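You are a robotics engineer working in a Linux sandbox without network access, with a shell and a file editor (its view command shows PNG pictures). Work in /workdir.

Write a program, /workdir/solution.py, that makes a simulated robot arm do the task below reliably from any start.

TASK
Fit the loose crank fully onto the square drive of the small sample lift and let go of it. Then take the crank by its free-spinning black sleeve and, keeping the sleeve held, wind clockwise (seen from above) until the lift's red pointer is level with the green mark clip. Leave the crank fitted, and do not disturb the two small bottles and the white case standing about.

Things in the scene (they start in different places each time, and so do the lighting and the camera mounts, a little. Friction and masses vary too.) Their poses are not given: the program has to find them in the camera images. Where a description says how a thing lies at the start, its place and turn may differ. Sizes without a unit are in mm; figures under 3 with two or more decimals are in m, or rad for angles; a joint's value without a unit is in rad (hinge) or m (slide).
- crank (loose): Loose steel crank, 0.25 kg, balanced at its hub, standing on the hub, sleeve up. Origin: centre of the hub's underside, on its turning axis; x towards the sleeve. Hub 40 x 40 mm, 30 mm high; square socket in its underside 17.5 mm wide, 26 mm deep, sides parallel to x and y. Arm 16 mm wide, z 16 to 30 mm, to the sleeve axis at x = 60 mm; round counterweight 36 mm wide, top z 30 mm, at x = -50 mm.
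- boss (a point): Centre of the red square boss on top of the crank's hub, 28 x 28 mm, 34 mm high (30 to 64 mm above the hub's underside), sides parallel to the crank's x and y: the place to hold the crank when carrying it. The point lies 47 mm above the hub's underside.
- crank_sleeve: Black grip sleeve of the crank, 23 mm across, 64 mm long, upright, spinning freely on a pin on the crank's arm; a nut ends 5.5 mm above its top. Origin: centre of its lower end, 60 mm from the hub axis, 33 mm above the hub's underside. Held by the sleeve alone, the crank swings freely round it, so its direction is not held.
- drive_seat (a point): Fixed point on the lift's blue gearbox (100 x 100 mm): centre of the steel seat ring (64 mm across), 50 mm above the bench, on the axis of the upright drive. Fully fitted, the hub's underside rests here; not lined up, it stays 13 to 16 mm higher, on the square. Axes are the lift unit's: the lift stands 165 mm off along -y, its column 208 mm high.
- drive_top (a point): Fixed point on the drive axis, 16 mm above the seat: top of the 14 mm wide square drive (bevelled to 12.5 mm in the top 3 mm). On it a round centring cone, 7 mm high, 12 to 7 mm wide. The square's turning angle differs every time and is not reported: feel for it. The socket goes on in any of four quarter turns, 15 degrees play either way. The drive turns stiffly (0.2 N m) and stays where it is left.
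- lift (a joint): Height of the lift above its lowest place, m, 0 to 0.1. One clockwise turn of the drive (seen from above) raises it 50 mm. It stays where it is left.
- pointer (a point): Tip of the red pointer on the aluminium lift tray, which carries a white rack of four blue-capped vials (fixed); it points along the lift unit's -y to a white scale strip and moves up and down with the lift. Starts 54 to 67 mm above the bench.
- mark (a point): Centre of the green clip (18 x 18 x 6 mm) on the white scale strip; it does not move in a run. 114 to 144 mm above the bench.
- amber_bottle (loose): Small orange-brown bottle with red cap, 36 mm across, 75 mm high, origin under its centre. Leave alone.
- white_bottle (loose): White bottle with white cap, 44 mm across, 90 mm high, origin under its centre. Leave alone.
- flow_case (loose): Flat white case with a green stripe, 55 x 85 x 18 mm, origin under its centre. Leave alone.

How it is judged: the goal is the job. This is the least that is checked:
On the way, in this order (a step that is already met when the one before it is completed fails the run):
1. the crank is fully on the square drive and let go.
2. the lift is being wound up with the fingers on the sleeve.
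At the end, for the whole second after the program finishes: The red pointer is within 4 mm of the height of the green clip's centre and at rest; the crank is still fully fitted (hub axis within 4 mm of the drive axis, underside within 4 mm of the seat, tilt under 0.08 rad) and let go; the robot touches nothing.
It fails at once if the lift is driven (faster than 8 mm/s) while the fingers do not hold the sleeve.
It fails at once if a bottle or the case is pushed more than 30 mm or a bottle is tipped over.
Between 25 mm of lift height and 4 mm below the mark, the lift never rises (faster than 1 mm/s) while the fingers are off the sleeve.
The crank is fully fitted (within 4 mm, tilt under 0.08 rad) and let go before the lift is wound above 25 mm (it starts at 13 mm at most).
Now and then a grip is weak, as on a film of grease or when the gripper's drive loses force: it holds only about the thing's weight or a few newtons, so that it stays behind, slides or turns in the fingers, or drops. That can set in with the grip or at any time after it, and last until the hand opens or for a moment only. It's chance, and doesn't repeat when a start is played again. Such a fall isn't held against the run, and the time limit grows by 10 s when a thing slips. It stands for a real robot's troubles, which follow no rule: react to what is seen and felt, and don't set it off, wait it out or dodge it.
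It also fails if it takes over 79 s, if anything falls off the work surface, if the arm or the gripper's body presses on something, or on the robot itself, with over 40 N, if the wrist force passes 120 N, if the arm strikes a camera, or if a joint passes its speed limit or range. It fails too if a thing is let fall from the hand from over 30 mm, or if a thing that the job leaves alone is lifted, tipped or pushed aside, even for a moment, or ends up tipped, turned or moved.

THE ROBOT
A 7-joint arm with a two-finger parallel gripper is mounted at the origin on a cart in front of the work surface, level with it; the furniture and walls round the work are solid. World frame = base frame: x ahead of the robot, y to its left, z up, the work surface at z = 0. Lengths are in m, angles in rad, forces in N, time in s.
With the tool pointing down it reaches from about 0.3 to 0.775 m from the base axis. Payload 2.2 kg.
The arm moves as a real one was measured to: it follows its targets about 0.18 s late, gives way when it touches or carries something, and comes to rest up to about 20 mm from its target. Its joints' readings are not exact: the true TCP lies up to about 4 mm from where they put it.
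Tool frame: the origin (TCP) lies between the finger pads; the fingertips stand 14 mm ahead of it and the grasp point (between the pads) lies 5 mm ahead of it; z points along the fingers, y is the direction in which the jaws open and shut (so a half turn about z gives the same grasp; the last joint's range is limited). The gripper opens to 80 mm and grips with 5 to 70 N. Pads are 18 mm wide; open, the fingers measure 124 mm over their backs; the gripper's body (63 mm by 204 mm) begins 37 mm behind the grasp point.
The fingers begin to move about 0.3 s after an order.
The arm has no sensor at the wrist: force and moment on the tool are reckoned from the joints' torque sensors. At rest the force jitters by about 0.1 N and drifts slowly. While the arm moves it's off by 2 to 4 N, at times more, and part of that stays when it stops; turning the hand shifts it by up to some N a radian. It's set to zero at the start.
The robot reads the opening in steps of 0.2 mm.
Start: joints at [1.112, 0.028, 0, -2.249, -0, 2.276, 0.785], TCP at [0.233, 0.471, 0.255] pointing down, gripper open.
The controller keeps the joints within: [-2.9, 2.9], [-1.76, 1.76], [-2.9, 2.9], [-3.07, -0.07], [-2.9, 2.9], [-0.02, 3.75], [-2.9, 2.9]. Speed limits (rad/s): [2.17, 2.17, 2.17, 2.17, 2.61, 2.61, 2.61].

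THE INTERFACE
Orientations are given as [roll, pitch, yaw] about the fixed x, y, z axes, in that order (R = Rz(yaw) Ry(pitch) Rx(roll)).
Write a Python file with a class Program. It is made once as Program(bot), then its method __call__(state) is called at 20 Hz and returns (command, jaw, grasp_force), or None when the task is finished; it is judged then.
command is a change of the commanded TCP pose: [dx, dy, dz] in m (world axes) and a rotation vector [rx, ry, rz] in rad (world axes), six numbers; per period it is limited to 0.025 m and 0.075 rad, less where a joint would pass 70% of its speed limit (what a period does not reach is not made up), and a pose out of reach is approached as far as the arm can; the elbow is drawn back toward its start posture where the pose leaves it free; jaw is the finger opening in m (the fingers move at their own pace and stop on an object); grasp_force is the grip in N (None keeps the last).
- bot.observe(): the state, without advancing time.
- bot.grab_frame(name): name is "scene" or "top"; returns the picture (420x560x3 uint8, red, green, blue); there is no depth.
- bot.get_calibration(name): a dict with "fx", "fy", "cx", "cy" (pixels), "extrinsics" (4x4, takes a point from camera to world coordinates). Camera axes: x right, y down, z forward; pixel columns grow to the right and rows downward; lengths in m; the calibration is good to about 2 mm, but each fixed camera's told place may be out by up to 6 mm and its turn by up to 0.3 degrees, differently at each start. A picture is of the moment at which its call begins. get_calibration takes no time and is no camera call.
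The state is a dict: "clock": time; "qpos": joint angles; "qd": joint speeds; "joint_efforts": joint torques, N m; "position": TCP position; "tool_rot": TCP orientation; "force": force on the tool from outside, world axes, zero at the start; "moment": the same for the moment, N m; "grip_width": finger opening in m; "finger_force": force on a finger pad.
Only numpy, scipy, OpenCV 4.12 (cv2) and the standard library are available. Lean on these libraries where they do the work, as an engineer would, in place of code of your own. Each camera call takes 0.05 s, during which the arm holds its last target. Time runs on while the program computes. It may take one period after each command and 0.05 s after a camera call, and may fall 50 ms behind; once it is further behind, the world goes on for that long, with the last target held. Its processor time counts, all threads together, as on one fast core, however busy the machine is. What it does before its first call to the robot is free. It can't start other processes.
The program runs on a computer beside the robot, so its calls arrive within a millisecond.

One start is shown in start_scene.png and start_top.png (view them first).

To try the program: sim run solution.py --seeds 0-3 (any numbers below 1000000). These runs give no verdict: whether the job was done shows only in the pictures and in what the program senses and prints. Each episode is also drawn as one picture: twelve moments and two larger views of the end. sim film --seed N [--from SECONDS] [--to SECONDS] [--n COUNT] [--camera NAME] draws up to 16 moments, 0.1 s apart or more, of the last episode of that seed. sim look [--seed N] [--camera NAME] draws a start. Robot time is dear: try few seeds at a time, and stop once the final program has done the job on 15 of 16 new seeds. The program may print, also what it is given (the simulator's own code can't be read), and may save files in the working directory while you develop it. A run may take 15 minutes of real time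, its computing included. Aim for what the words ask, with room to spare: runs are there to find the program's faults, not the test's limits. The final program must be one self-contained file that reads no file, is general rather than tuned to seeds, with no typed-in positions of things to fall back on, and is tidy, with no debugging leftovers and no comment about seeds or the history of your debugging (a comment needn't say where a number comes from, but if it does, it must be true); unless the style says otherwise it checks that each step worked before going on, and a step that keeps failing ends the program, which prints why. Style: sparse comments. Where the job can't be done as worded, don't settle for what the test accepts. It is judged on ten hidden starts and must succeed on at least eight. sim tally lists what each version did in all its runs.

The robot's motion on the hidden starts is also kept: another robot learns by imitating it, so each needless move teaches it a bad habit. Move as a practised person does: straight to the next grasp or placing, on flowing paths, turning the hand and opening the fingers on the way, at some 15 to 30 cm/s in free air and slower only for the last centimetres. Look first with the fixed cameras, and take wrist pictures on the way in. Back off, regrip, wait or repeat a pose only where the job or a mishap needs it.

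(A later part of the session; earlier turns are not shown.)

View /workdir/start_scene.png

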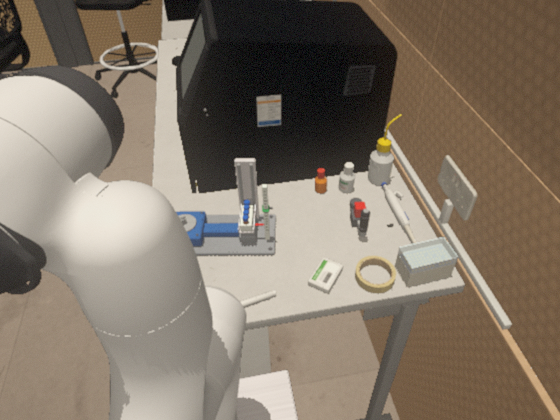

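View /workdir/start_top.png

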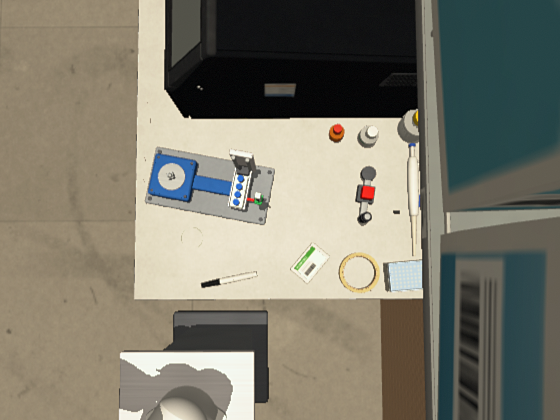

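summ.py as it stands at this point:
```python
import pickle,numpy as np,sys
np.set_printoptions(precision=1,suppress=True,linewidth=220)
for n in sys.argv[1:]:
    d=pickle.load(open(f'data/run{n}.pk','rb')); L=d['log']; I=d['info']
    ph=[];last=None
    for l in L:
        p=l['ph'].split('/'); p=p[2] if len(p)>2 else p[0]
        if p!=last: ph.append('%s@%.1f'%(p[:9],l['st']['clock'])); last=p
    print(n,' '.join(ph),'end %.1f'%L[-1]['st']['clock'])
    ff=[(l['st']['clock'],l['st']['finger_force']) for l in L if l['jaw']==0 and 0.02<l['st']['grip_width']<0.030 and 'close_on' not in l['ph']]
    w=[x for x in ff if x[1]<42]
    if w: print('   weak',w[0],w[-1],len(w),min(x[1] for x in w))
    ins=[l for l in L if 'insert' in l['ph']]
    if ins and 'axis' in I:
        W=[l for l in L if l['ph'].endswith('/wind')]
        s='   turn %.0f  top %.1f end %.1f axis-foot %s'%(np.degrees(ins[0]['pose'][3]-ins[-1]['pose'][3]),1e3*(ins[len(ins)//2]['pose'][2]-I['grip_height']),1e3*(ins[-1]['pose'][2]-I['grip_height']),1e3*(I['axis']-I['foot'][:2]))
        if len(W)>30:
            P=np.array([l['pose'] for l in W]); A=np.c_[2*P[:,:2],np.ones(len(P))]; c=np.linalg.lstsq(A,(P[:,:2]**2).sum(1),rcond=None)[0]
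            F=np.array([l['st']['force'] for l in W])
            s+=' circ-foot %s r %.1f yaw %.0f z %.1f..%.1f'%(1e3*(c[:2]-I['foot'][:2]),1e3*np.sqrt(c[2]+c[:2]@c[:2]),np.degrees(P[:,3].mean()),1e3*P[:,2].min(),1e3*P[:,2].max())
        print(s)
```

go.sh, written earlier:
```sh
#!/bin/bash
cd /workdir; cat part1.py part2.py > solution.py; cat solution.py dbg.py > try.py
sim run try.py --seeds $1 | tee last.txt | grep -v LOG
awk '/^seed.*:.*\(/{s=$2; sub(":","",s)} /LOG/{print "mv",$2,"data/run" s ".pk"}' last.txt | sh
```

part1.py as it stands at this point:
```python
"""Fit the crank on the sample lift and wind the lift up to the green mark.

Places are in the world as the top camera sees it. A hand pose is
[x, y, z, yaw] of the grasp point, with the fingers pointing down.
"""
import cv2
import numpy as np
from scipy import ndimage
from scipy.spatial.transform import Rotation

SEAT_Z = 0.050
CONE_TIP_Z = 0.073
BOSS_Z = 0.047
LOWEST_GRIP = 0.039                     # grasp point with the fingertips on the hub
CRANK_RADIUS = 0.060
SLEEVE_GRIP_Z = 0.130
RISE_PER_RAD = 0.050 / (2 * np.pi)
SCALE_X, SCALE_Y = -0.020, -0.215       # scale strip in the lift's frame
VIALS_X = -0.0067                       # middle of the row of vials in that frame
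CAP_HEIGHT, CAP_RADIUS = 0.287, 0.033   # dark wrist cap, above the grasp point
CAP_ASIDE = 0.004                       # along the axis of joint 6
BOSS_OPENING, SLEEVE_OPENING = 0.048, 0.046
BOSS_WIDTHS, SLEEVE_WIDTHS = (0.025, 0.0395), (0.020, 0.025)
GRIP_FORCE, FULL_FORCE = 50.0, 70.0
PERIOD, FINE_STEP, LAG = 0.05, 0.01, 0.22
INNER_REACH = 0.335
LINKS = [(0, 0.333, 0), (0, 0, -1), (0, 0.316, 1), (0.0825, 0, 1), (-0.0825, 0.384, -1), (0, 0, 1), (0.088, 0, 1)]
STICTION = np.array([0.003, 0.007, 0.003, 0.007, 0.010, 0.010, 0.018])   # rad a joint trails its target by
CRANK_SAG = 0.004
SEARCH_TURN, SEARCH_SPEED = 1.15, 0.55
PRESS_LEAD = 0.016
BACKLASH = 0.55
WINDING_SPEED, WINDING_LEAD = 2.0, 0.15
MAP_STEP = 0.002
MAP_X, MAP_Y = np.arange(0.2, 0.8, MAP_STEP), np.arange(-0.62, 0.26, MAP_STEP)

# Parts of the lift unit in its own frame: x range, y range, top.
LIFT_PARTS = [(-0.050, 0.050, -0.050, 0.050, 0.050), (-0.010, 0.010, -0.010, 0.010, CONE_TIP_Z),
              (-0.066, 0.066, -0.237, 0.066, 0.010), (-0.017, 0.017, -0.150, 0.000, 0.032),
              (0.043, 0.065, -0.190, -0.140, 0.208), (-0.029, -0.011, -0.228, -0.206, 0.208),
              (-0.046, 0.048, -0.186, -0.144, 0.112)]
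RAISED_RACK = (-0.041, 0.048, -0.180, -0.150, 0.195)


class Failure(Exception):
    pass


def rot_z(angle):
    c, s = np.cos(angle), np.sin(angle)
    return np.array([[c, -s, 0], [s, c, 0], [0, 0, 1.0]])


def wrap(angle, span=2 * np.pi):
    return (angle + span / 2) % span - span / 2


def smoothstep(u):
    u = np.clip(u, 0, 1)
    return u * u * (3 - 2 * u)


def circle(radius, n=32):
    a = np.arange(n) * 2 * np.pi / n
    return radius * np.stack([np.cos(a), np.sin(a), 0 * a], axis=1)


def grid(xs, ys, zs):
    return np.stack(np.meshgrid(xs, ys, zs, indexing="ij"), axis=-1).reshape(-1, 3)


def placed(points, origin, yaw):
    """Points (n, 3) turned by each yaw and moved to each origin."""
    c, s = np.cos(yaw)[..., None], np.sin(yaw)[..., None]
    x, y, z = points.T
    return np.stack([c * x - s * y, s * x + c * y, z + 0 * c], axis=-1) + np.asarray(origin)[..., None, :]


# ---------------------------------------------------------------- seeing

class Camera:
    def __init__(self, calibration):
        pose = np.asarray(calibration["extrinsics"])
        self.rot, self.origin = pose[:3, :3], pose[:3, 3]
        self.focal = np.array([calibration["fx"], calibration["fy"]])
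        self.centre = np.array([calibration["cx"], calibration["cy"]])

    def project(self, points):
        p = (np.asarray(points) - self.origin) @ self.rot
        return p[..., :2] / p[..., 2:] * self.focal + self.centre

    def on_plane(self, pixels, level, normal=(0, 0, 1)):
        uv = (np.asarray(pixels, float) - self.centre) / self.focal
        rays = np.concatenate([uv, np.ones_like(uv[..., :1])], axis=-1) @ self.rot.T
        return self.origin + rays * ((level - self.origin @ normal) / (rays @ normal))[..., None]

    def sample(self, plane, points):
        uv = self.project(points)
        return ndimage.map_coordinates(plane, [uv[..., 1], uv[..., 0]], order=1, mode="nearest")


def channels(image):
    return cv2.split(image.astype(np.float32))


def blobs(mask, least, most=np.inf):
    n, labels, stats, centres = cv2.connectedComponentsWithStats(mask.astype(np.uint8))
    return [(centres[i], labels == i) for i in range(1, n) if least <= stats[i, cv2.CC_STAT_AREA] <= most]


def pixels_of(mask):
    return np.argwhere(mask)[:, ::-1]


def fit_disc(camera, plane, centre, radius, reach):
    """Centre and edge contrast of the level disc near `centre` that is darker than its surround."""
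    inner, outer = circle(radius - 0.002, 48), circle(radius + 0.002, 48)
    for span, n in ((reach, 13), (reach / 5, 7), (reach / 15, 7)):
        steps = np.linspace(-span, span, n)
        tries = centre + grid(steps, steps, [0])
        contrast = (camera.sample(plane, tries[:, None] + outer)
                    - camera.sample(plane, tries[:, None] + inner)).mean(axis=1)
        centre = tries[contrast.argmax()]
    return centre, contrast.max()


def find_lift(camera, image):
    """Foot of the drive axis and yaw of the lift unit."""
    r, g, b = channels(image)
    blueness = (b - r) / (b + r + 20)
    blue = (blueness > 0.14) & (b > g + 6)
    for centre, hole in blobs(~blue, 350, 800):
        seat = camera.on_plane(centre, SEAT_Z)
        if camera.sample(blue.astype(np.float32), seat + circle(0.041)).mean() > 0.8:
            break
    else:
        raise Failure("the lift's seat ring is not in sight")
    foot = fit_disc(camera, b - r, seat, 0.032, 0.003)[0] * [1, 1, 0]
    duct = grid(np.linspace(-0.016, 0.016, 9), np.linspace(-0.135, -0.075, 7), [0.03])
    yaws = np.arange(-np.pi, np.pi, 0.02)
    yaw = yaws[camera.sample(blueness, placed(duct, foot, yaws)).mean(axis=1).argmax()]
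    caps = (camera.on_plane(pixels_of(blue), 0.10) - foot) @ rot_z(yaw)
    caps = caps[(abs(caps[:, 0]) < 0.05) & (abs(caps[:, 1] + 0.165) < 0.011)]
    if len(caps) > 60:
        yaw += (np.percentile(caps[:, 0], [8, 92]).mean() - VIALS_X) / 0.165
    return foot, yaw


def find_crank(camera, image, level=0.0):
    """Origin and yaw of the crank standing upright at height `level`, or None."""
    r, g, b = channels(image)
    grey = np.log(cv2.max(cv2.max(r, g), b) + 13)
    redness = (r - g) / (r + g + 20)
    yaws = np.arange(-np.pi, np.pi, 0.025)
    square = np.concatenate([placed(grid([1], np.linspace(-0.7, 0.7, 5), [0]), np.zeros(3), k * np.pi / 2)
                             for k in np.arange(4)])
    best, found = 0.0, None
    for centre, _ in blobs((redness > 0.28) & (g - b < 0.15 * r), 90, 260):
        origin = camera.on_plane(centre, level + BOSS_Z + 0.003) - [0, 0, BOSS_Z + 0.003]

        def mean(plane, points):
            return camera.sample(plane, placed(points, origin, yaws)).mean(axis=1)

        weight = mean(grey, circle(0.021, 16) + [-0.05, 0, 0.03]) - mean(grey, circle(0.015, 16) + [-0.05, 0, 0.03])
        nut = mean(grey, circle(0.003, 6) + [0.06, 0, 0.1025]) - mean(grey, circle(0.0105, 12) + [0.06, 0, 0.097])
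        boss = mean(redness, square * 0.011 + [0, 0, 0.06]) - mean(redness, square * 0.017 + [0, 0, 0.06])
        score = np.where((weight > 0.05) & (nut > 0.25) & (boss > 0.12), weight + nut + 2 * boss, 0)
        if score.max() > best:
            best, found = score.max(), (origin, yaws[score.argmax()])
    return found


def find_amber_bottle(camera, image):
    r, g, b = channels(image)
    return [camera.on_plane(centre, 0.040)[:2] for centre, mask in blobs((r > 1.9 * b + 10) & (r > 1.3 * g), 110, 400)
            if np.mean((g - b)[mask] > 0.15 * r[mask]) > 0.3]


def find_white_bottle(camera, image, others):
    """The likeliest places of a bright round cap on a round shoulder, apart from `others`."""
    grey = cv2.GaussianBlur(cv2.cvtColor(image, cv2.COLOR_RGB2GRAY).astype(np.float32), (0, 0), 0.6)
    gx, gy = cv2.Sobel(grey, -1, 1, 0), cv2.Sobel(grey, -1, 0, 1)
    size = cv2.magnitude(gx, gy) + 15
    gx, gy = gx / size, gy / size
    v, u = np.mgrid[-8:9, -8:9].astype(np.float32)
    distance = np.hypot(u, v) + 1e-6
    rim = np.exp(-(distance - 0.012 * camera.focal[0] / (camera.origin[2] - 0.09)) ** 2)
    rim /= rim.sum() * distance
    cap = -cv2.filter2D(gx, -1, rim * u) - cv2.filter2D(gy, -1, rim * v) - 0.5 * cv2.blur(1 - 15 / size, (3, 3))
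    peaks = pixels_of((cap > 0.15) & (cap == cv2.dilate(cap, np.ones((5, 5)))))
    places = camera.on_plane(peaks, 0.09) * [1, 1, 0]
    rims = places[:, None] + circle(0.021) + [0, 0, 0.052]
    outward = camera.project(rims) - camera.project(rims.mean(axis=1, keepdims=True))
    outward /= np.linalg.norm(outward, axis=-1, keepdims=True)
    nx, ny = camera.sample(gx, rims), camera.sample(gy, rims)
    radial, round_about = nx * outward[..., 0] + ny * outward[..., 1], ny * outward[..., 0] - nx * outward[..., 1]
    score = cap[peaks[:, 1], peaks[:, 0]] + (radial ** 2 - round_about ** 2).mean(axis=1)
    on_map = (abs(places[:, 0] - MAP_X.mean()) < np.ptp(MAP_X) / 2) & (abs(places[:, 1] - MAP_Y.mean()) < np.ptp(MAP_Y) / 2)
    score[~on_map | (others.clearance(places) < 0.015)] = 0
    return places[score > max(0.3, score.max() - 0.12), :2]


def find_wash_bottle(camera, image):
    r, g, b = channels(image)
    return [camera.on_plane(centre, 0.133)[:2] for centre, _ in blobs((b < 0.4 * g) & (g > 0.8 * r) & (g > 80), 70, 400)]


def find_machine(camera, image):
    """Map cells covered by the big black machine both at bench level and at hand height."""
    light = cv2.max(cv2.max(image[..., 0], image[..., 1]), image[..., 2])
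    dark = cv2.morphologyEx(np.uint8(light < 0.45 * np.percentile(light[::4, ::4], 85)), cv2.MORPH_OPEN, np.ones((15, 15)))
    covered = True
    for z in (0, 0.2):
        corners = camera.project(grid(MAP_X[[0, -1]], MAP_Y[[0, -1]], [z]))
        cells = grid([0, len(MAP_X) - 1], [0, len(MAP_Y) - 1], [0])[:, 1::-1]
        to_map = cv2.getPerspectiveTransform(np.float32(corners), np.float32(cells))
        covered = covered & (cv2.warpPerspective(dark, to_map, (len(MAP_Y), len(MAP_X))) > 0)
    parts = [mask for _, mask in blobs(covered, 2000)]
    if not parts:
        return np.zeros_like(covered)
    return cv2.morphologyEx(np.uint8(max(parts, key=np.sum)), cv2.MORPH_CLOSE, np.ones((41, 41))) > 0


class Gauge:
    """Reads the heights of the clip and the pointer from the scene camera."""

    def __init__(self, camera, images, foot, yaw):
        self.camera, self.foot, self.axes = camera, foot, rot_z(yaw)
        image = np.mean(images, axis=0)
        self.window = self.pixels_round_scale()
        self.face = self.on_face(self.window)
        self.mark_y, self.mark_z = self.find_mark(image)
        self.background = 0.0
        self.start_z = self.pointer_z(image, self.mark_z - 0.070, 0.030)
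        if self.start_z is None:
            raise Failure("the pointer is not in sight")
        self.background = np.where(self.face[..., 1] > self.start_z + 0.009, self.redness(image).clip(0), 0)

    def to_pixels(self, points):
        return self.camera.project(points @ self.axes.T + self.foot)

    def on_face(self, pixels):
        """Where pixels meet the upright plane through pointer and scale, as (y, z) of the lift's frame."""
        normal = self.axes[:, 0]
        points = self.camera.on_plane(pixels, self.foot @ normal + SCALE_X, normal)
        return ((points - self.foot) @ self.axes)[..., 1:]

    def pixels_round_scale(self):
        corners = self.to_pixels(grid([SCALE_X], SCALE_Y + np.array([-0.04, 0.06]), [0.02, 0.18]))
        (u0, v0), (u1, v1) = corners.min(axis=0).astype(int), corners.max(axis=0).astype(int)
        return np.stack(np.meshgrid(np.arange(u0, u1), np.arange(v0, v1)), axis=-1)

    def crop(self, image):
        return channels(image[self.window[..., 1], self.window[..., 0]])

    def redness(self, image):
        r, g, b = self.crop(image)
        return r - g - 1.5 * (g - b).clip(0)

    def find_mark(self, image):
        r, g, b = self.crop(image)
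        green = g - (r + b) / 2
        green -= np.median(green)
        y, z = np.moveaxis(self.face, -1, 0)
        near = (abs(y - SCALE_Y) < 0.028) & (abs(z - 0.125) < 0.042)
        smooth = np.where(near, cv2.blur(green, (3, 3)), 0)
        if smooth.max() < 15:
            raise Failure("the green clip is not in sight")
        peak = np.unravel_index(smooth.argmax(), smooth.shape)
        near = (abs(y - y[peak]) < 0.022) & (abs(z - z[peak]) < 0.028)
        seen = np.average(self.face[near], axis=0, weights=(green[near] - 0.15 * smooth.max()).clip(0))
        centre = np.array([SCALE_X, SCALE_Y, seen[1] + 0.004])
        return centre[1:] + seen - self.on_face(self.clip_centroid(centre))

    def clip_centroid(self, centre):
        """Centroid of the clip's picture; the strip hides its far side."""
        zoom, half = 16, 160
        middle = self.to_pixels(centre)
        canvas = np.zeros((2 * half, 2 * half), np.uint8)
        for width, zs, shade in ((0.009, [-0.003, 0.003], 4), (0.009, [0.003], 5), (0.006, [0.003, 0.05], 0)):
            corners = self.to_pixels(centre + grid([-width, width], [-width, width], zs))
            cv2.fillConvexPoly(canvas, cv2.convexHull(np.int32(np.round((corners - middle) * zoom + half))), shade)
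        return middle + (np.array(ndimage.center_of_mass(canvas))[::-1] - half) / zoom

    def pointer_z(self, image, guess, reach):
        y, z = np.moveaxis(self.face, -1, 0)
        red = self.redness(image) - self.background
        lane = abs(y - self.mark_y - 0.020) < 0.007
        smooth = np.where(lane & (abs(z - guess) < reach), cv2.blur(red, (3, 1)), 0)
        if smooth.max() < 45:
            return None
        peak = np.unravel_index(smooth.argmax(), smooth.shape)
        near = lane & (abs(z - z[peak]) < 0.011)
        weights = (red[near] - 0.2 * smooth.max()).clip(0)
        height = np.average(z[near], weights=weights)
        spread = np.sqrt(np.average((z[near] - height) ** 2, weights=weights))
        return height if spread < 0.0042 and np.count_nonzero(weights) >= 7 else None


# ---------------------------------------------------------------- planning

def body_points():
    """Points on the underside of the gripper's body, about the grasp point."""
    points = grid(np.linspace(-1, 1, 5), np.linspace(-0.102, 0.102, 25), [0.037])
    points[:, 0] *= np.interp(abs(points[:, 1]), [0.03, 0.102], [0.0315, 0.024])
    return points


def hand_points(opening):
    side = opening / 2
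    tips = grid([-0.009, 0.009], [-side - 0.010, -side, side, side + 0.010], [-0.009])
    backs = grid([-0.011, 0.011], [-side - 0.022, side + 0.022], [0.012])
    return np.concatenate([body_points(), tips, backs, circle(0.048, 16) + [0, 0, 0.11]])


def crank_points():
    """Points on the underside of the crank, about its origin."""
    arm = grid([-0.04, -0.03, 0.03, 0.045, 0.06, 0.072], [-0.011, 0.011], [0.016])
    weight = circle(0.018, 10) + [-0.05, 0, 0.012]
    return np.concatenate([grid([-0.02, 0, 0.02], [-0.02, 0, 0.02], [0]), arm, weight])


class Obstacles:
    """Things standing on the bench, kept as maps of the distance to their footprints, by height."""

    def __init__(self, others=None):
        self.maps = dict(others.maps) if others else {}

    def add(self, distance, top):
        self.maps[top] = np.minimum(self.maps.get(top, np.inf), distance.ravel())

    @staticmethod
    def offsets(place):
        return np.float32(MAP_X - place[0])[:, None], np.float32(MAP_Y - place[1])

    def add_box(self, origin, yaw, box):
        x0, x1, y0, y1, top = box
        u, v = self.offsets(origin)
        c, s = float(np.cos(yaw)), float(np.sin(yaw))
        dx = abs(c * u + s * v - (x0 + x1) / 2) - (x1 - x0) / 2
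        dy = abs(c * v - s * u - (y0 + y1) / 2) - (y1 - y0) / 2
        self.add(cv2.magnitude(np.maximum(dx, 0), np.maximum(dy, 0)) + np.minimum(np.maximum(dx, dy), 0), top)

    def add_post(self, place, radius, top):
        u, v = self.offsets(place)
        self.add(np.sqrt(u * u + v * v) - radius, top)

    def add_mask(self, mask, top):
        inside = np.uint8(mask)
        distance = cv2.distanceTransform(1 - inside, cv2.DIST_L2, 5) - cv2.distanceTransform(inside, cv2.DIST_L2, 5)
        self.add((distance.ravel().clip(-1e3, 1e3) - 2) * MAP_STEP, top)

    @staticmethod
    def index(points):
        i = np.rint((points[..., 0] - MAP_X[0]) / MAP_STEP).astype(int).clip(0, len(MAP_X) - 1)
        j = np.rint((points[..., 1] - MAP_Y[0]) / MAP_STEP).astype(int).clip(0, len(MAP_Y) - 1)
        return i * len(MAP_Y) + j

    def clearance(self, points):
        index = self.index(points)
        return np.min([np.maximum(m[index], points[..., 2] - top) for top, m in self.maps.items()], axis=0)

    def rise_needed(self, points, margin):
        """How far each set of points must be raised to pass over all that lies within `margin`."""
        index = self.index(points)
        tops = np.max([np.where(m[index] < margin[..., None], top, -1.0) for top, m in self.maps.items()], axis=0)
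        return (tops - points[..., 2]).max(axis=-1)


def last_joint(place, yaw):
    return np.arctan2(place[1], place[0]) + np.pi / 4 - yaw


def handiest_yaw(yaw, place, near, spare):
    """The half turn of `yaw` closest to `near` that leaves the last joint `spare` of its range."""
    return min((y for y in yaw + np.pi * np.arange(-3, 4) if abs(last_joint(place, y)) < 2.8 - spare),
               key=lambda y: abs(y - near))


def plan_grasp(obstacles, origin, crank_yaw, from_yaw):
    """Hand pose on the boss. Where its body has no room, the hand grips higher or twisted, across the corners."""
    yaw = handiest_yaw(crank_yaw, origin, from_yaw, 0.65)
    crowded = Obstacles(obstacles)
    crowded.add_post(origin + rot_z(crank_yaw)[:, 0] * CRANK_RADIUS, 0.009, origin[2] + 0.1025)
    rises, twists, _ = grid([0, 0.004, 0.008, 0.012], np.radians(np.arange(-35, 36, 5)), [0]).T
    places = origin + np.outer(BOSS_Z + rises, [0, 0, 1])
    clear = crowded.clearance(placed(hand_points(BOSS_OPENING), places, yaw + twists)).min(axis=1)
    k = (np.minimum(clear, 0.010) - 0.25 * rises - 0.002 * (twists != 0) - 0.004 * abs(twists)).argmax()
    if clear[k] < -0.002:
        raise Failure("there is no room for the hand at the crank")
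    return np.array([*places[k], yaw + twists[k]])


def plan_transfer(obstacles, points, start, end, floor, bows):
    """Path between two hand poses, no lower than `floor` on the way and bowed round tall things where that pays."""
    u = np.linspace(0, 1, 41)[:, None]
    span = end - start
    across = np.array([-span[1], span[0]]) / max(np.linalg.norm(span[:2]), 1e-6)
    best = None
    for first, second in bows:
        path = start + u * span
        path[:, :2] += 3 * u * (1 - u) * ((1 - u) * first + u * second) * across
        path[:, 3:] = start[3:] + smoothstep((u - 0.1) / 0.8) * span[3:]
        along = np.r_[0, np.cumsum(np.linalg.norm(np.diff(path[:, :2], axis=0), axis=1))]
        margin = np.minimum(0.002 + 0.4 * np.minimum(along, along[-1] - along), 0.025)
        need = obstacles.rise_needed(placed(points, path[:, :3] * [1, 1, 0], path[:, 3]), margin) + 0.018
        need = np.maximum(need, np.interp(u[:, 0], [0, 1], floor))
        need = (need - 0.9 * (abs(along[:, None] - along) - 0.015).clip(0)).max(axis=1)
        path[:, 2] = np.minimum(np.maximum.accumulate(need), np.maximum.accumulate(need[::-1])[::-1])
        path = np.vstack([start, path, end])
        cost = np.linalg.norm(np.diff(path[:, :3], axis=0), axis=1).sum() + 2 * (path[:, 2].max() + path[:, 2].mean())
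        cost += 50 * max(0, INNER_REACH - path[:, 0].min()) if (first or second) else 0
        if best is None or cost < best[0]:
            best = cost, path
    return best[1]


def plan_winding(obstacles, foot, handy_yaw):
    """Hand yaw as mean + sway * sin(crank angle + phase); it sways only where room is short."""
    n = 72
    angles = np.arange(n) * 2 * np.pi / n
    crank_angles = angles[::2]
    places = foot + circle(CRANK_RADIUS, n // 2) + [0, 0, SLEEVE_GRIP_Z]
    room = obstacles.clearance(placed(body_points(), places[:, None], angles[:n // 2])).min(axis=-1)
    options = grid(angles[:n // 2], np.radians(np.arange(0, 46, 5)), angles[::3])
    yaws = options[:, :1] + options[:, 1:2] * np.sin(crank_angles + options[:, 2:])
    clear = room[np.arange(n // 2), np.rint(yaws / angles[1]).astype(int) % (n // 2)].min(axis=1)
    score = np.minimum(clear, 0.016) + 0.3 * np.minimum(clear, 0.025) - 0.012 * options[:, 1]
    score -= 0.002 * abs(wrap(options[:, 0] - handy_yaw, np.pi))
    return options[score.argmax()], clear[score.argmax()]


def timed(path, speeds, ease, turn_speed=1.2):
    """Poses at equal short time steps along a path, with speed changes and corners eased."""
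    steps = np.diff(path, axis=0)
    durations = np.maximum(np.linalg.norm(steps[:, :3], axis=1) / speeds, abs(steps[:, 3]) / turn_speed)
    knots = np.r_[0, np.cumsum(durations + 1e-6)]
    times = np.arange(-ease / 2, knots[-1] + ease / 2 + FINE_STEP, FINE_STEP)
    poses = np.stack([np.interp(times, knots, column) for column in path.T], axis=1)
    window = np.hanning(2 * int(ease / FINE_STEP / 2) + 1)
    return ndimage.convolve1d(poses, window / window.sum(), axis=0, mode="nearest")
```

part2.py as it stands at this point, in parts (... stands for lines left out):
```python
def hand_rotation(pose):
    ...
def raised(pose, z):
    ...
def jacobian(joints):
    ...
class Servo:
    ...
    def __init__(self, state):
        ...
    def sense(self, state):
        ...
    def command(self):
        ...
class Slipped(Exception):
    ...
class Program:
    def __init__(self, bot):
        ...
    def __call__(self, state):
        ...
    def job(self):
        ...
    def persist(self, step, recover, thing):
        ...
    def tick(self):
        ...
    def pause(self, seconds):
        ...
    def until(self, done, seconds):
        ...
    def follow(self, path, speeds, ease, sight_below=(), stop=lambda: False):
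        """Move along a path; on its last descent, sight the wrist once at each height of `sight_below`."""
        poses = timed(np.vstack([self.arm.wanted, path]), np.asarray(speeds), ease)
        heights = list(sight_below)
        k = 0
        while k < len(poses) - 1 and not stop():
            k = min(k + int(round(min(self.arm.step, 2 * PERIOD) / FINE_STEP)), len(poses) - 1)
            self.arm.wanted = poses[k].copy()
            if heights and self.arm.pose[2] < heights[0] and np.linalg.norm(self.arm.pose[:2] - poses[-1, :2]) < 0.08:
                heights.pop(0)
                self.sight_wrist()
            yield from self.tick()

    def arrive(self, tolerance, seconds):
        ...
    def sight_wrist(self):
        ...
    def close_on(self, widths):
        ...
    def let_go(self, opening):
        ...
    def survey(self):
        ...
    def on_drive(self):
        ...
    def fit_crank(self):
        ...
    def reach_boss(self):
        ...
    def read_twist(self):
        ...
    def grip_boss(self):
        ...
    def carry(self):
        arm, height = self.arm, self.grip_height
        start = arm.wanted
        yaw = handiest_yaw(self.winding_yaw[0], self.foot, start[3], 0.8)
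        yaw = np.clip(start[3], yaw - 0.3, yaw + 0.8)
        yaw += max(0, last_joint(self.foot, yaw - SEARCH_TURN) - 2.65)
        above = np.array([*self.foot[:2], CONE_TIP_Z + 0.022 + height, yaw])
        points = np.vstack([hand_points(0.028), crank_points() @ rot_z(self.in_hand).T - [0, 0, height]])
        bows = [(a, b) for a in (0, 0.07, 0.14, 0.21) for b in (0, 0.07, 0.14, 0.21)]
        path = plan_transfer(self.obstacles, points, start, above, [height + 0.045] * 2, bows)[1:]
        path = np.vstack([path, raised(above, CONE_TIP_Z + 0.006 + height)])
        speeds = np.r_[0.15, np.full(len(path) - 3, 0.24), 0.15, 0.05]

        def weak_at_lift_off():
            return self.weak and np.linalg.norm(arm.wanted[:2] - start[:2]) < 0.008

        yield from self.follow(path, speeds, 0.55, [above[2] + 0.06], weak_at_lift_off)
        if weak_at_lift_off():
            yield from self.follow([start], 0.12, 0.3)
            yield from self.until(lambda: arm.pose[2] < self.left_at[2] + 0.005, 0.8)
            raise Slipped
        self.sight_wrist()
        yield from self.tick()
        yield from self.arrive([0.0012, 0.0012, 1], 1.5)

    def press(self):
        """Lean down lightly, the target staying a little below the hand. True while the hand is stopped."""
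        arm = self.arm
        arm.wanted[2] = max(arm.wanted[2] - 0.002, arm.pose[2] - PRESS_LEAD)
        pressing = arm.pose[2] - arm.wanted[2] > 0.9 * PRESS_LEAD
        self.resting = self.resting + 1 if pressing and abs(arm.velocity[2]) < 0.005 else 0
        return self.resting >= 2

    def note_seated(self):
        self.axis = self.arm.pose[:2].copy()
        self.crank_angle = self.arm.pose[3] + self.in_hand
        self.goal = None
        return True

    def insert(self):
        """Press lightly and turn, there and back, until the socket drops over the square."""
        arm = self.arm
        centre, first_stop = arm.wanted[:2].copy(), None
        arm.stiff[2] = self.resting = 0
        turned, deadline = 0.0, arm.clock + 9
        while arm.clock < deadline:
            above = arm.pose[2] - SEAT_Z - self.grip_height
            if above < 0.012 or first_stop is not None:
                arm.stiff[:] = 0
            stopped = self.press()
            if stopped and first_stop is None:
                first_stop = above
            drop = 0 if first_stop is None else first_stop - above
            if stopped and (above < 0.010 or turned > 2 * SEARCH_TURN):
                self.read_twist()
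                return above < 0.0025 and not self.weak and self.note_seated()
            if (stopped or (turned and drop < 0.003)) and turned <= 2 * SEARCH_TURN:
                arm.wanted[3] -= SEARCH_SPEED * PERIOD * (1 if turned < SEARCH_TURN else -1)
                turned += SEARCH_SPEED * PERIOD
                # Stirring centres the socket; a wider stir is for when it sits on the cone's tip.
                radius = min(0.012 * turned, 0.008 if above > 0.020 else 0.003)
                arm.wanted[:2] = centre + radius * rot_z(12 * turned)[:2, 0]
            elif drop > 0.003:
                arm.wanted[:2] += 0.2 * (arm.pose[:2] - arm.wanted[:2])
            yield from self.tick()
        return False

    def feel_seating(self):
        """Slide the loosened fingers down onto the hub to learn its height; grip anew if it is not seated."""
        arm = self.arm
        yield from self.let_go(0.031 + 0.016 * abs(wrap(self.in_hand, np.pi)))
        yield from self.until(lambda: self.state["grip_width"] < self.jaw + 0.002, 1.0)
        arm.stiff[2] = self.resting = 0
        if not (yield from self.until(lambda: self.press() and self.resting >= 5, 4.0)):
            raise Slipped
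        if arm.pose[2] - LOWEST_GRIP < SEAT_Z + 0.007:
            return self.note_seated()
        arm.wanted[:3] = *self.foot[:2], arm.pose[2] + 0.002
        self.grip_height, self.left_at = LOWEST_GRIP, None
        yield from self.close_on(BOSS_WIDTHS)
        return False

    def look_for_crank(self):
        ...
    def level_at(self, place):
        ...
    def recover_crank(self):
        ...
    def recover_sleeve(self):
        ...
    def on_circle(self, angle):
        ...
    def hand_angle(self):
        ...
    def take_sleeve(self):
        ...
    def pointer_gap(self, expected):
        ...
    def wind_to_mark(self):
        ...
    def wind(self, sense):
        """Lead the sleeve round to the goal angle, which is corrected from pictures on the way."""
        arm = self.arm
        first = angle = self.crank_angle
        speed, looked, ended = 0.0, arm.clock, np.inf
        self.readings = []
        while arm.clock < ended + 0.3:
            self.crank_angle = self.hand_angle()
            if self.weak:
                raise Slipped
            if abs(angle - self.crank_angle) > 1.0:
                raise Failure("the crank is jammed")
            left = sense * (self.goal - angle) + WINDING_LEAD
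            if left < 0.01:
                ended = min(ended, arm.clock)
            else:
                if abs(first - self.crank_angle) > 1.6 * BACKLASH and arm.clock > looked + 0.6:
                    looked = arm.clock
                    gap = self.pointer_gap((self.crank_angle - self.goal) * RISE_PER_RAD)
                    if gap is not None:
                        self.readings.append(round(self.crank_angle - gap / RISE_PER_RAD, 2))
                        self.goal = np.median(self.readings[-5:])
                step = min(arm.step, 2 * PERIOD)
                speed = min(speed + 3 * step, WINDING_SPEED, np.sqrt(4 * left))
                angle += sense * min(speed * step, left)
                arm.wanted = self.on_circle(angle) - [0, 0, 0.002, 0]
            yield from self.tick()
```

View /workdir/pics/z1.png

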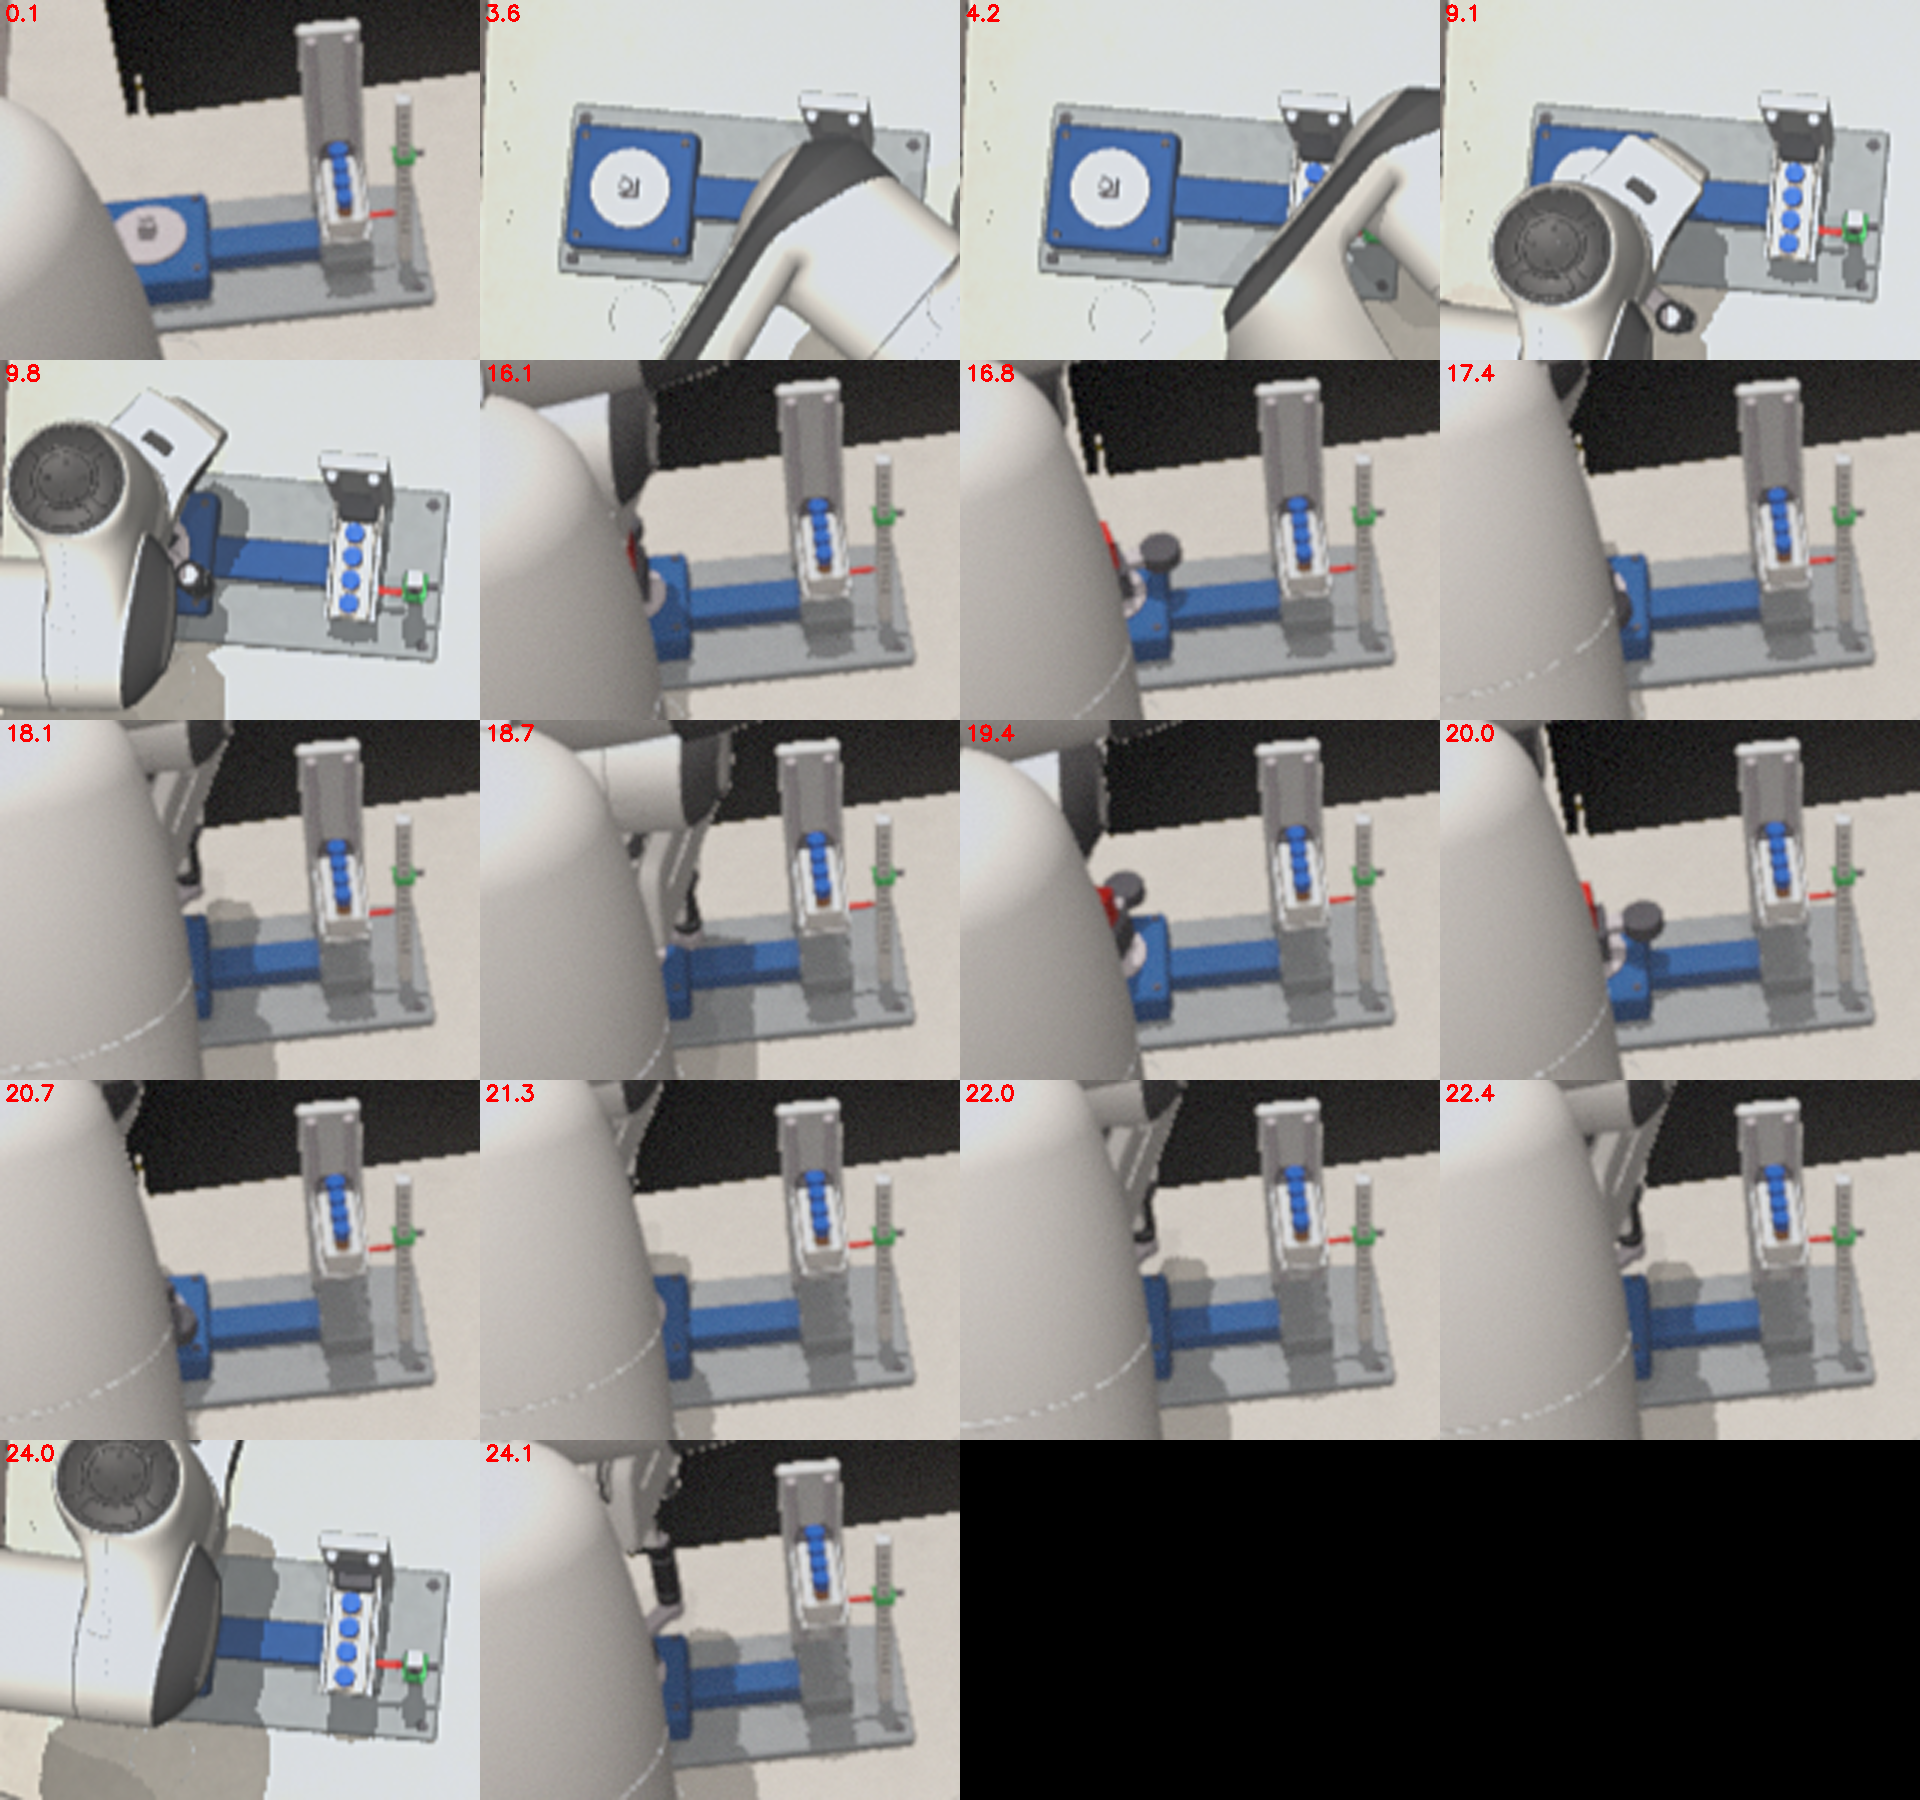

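```bash
cd /workdir; python3 - <<'E'
s=open('part1.py').read()
s=s.replace("PRESS_LEAD = 0.016","PRESS_FORCE = 9.0")
open('part1.py','w').write(s)
s=open('part2.py').read()
a=s.index("    def press(self"); b=s.index("    def note_seated")
s=s[:a]+'''    def start_pressing(self):
        self.arm.stiff[2] = self.resting = 0
        self.free_force = self.state["force"][2]

    def press(self):
        """Go down slowly and lean on what is met. True while the hand is stopped."""
        arm = self.arm
        force = self.state["force"][2] - self.free_force
        z = arm.wanted[2] - np.clip(0.00025 * (PRESS_FORCE - force), -0.001, 0.0018)
        if force > 4:
            z = min(z, max(arm.wanted[2], arm.pose[2] - 0.008))
        arm.wanted[2] = max(z, arm.pose[2] - 0.026)
        leaning = force > 0.7 * PRESS_FORCE or arm.pose[2] - arm.wanted[2] > 0.022
        self.resting = self.resting + 1 if leaning and abs(arm.velocity[2]) < 0.005 else 0
        return self.resting >= 2

'''+s[b:]
a=s.index("    def insert(self"); b=s.index("    def feel_seating")
s=s[:a]+'''    def insert(self):
        """Press lightly and turn, back again if it binds, until the socket drops. True if it is surely seated."""
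        arm = self.arm
        self.start_pressing()
        centre, first_yaw, deadline = arm.wanted[:2].copy(), arm.wanted[3], arm.clock + 10
        first_stop, level, legs, leg, turned = None, np.inf, 0, 0.0, 0.0
        while arm.clock < deadline and legs < 2:
            above = arm.pose[2] - SEAT_Z - self.grip_height
            stopped = self.press()
            if stopped and first_stop is None:
                first_stop = above
            if above < 0.012 or first_stop is not None:
                arm.stiff[:] = 0
            # The full drop also tells, should the crank have slid a little in the fingers.
            down = above < 0.0025 or (first_stop is not None and above + 0.0135 < first_stop < 0.0215)
            if down and stopped:
                self.read_twist()
                return not self.weak and self.note_seated()
            if above < level - 0.0012:
                level, leg = above, 0.0
            if above < 0.012:
                arm.wanted[:2] += 0.2 * (arm.pose[:2] - arm.wanted[:2])
            if first_stop is not None and not down and arm.velocity[2] > -0.012:
                step = SEARCH_SPEED * PERIOD
                arm.wanted[3] += step if legs else -step
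                leg, turned = leg + step, turned + step
                # Wedged deep or on the bevel, a short turn shows whether this is the right way.
                patience = (0.17 if above < 0.012 else 0.42 if above < 0.015 else SEARCH_TURN) + 0.3 * legs
                if leg > patience or arm.wanted[3] < first_yaw - SEARCH_TURN:
                    legs, leg = legs + 1, 0.0
                if above > 0.012:
                    # Stirring centres the socket; the wide stir gets it off the cone's tip.
                    radius = min(0.012 * turned, 0.008 if above > 0.020 and turned > 0.5 else 0.003)
                    arm.wanted[:2] = centre + radius * rot_z(12 * turned)[:2, 0]
            yield from self.tick()
        return False

'''+s[b:]
s=s.replace("        arm.stiff[2] = self.resting = 0\n        if not (yield","        self.start_pressing()\n        if not (yield").replace("self.resting >= 5","self.resting >= 4").replace("< SEAT_Z + 0.007:","< SEAT_Z + 0.0045:")
a=s.index("        path = np.vstack([path, raised(above, CONE_TIP_Z"); b=s.index("    def start_pressing")
s=s[:a]+'''        path = np.vstack([path, raised(above, CONE_TIP_Z + 0.004 + height)])
        speeds = np.r_[0.15, np.full(len(path) - 6, 0.24), 0.2, 0.17, 0.14, 0.12, 0.035]

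        def weak_at_lift_off():
            return self.weak and np.linalg.norm(arm.wanted[:2] - start[:2]) < 0.008

        def lined_up():
            return np.all(abs(arm.pose[:2] - self.foot[:2]) < 0.0028) and arm.wanted[2] < CONE_TIP_Z + 0.009 + height

        yield from self.follow(path, speeds, 0.55, [above[2] + 0.06, above[2]], lambda: weak_at_lift_off() or lined_up())
        if weak_at_lift_off():
            yield from self.follow([start], 0.12, 0.3)
            yield from self.until(lambda: arm.pose[2] < self.left_at[2] + 0.005, 0.8)
            raise Slipped
        yield from self.until(lined_up, 1.5)

'''+s[b:]
s=s.replace("CONE_TIP_Z + 0.022 + height","CONE_TIP_Z + 0.026 + height")
s=s.replace("""            if heights and self.arm.pose[2] < heights[0] and np.linalg.norm(self.arm.pose[:2] - poses[-1, :2]) < 0.08:
                heights.pop(0)""","""            distance = np.linalg.norm(self.arm.pose[:2] - poses[-1, :2])
            if heights and self.arm.pose[2] < heights[0] and distance < (0.08 if heights[1:] else 0.02):
                heights.pop(0)""")
s=s.replace("""            left = sense * (self.goal""","""            if abs(first - self.crank_angle) > 0.11 / RISE_PER_RAD:
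                raise Failure("the lift does not follow the crank")
            left = sense * (self.goal""")
open('part2.py','w').write(s)
E
./go.sh 6,8,3,10,12,13,15,17 | grep -v drawn; python3 summ.py 6 8 3 10 12 13 15 17
```

```text
seed 6: ran (24.7 s)
  peaks (forces smoothed over 0.04 s; joint_speed as a share of its limit): {'wrist_N': 16.64, 'joint_speed': 0.35}
  printed:
    gap -0.2 [-10.31 -10.3  -10.33 -10.43 -10.4  -10.41]
seed 8: ran (21.35 s)
  peaks (forces smoothed over 0.04 s; joint_speed as a share of its limit): {'wrist_N': 14.8, 'joint_speed': 0.4}
  printed:
    gap 1.3 [-7.47 -7.52 -7.64 -7.63 -7.64 -7.61]
seed 3: ran (37.75 s)
  peaks (forces smoothed over 0.04 s; joint_speed as a share of its limit): {'wrist_N': 17.43, 'joint_speed': 0.41}
  printed:
    Lost hold of the crank at 5.7 s.
    gap 0.5 [-13.52 -13.51 -13.55 -13.76 -13.71 -13.62 -13.61 -13.53]
seed 10: ran (23.7 s)
  peaks (forces smoothed over 0.04 s; joint_speed as a share of its limit): {'wrist_N': 18.43, 'joint_speed': 0.37}
  printed:
    gap 1.6 [-8.51 -8.46 -8.45 -8.54 -8.58]
seed 12: ran (21.95 s)
  peaks (forces smoothed over 0.04 s; joint_speed as a share of its limit): {'wrist_N': 17.04, 'joint_speed': 0.55}
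  printed:
    gap 0.3 [-5.48 -5.54 -5.5  -5.5  -5.62 -5.56]
seed 13: ran (20.85 s)
  peaks (forces smoothed over 0.04 s; joint_speed as a share of its limit): {'wrist_N': 20.23, 'joint_speed': 0.38}
  printed:
    gap 1.4 [-7.04 -7.06 -7.04 -7.14 -7.03 -7.04]
seed 15: ran (21.56 s, 0.06 s of it while the program computed)
  peaks (forces smoothed over 0.04 s; joint_speed as a share of its limit): {'wrist_N': 15.34, 'joint_speed': 0.48}
  printed:
    gap -0.0 [-10.12 -10.12 -10.19 -10.18 -10.09]
seed 17: ran (21.6 s, 0.05 s of it while the program computed)
  peaks (forces smoothed over 0.04 s; joint_speed as a share of its limit): {'wrist_N': 15.19, 'joint_speed': 0.36}
  printed:
    gap 0.8 [-9.18 -9.2  -9.25 -9.25 -9.25 -9.24]
8 run
6 @0.0 reach_bos@0.2 grip_boss@5.0 carry@5.6 insert@9.8 feel_seat@12.2 let_go@13.7 take_slee@14.1 wind@16.5 let_go@21.7 follow@22.3 pause@23.1 @23.3 end 23.3
   turn -5  top 62.2 end 61.9 axis-foot [0.8 1.1] circ-foot [-0.3  2.3] r 59.5 yaw 70 z 130.5..133.2
8 @0.0 reach_bos@0.2 grip_boss@4.7 carry@5.3 insert@8.3 let_go@10.7 take_slee@11.2 wind@13.6 let_go@18.4 follow@18.9 pause@19.7 @19.9 end 19.9
   turn 0  top 57.3 end 50.0 axis-foot [-0.2  0.6] circ-foot [ 2.1 -1.1] r 59.4 yaw -46 z 127.5..130.5
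3 @0.0 reach_bos@0.2 grip_boss@4.5 carry@5.2 let_go@5.7 reach_bos@6.2 grip_boss@7.6 carry@8.2 insert@11.1 feel_seat@16.8 insert@18.6 feel_seat@23.9 let_go@25.6 take_slee@26.1 wind@28.6 let_go@34.8 follow@35.4 pause@36.1 @36.4 end 36.4
   weak (5.3, 28.090169727802277) (5.65, 12.834304422140121) 8 12.834304422140121
   turn -21  top 74.5 end 66.1 axis-foot [0.1 0.9] circ-foot [-1.7  2.9] r 59.7 yaw -40 z 130.4..132.7
10 @0.0 reach_bos@0.2 grip_boss@4.8 carry@5.4 insert@9.8 let_go@13.2 take_slee@13.7 wind@16.0 let_go@20.7 follow@21.3 pause@22.1 @22.3 end 22.3
   turn -11  top 61.0 end 51.6 axis-foot [-1.4  7.1] circ-foot [-2.1  7.1] r 59.1 yaw 110 z 127.7..130.2
12 @0.0 reach_bos@0.2 grip_boss@5.0 carry@5.5 insert@9.6 let_go@11.1 take_slee@11.6 wind@13.9 let_go@18.9 follow@19.6 pause@20.3 @20.6 end 20.6
   turn -0  top 63.4 end 49.6 axis-foot [ 0.1 -0.9] circ-foot [-0.3 -0.4] r 59.6 yaw 110 z 131.0..132.9
13 @0.0 reach_bos@0.2 grip_boss@4.8 carry@5.4 insert@8.7 let_go@9.9 take_slee@10.4 wind@12.8 let_go@17.9 follow@18.4 pause@19.2 @19.4 end 19.4
   turn -0  top 64.2 end 49.8 axis-foot [ 0.5 -0.6] circ-foot [ 0.4 -0.2] r 59.1 yaw 80 z 128.0..130.6
15 @0.0 reach_bos@0.3 grip_boss@5.0 carry@5.6 insert@9.6 let_go@10.8 take_slee@11.3 wind@13.9 let_go@18.6 follow@19.2 pause@19.9 @20.2 end 20.2
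   turn -0  top 65.0 end 50.0 axis-foot [-0.3 -1.4] circ-foot [-1.1 -2.9] r 59.5 yaw 35 z 131.2..133.3
17 @0.0 reach_bos@0.3 grip_boss@4.8 carry@5.5 insert@9.5 let_go@10.9 take_slee@11.4 wind@13.8 let_go@18.6 follow@19.2 pause@19.9 @20.2 end 20.2
   turn -0  top 64.9 end 49.3 axis-foot [ 0.9 -0.7] circ-foot [ 1.2 -0.3] r 59.2 yaw 80 z 129.8..132.0
```

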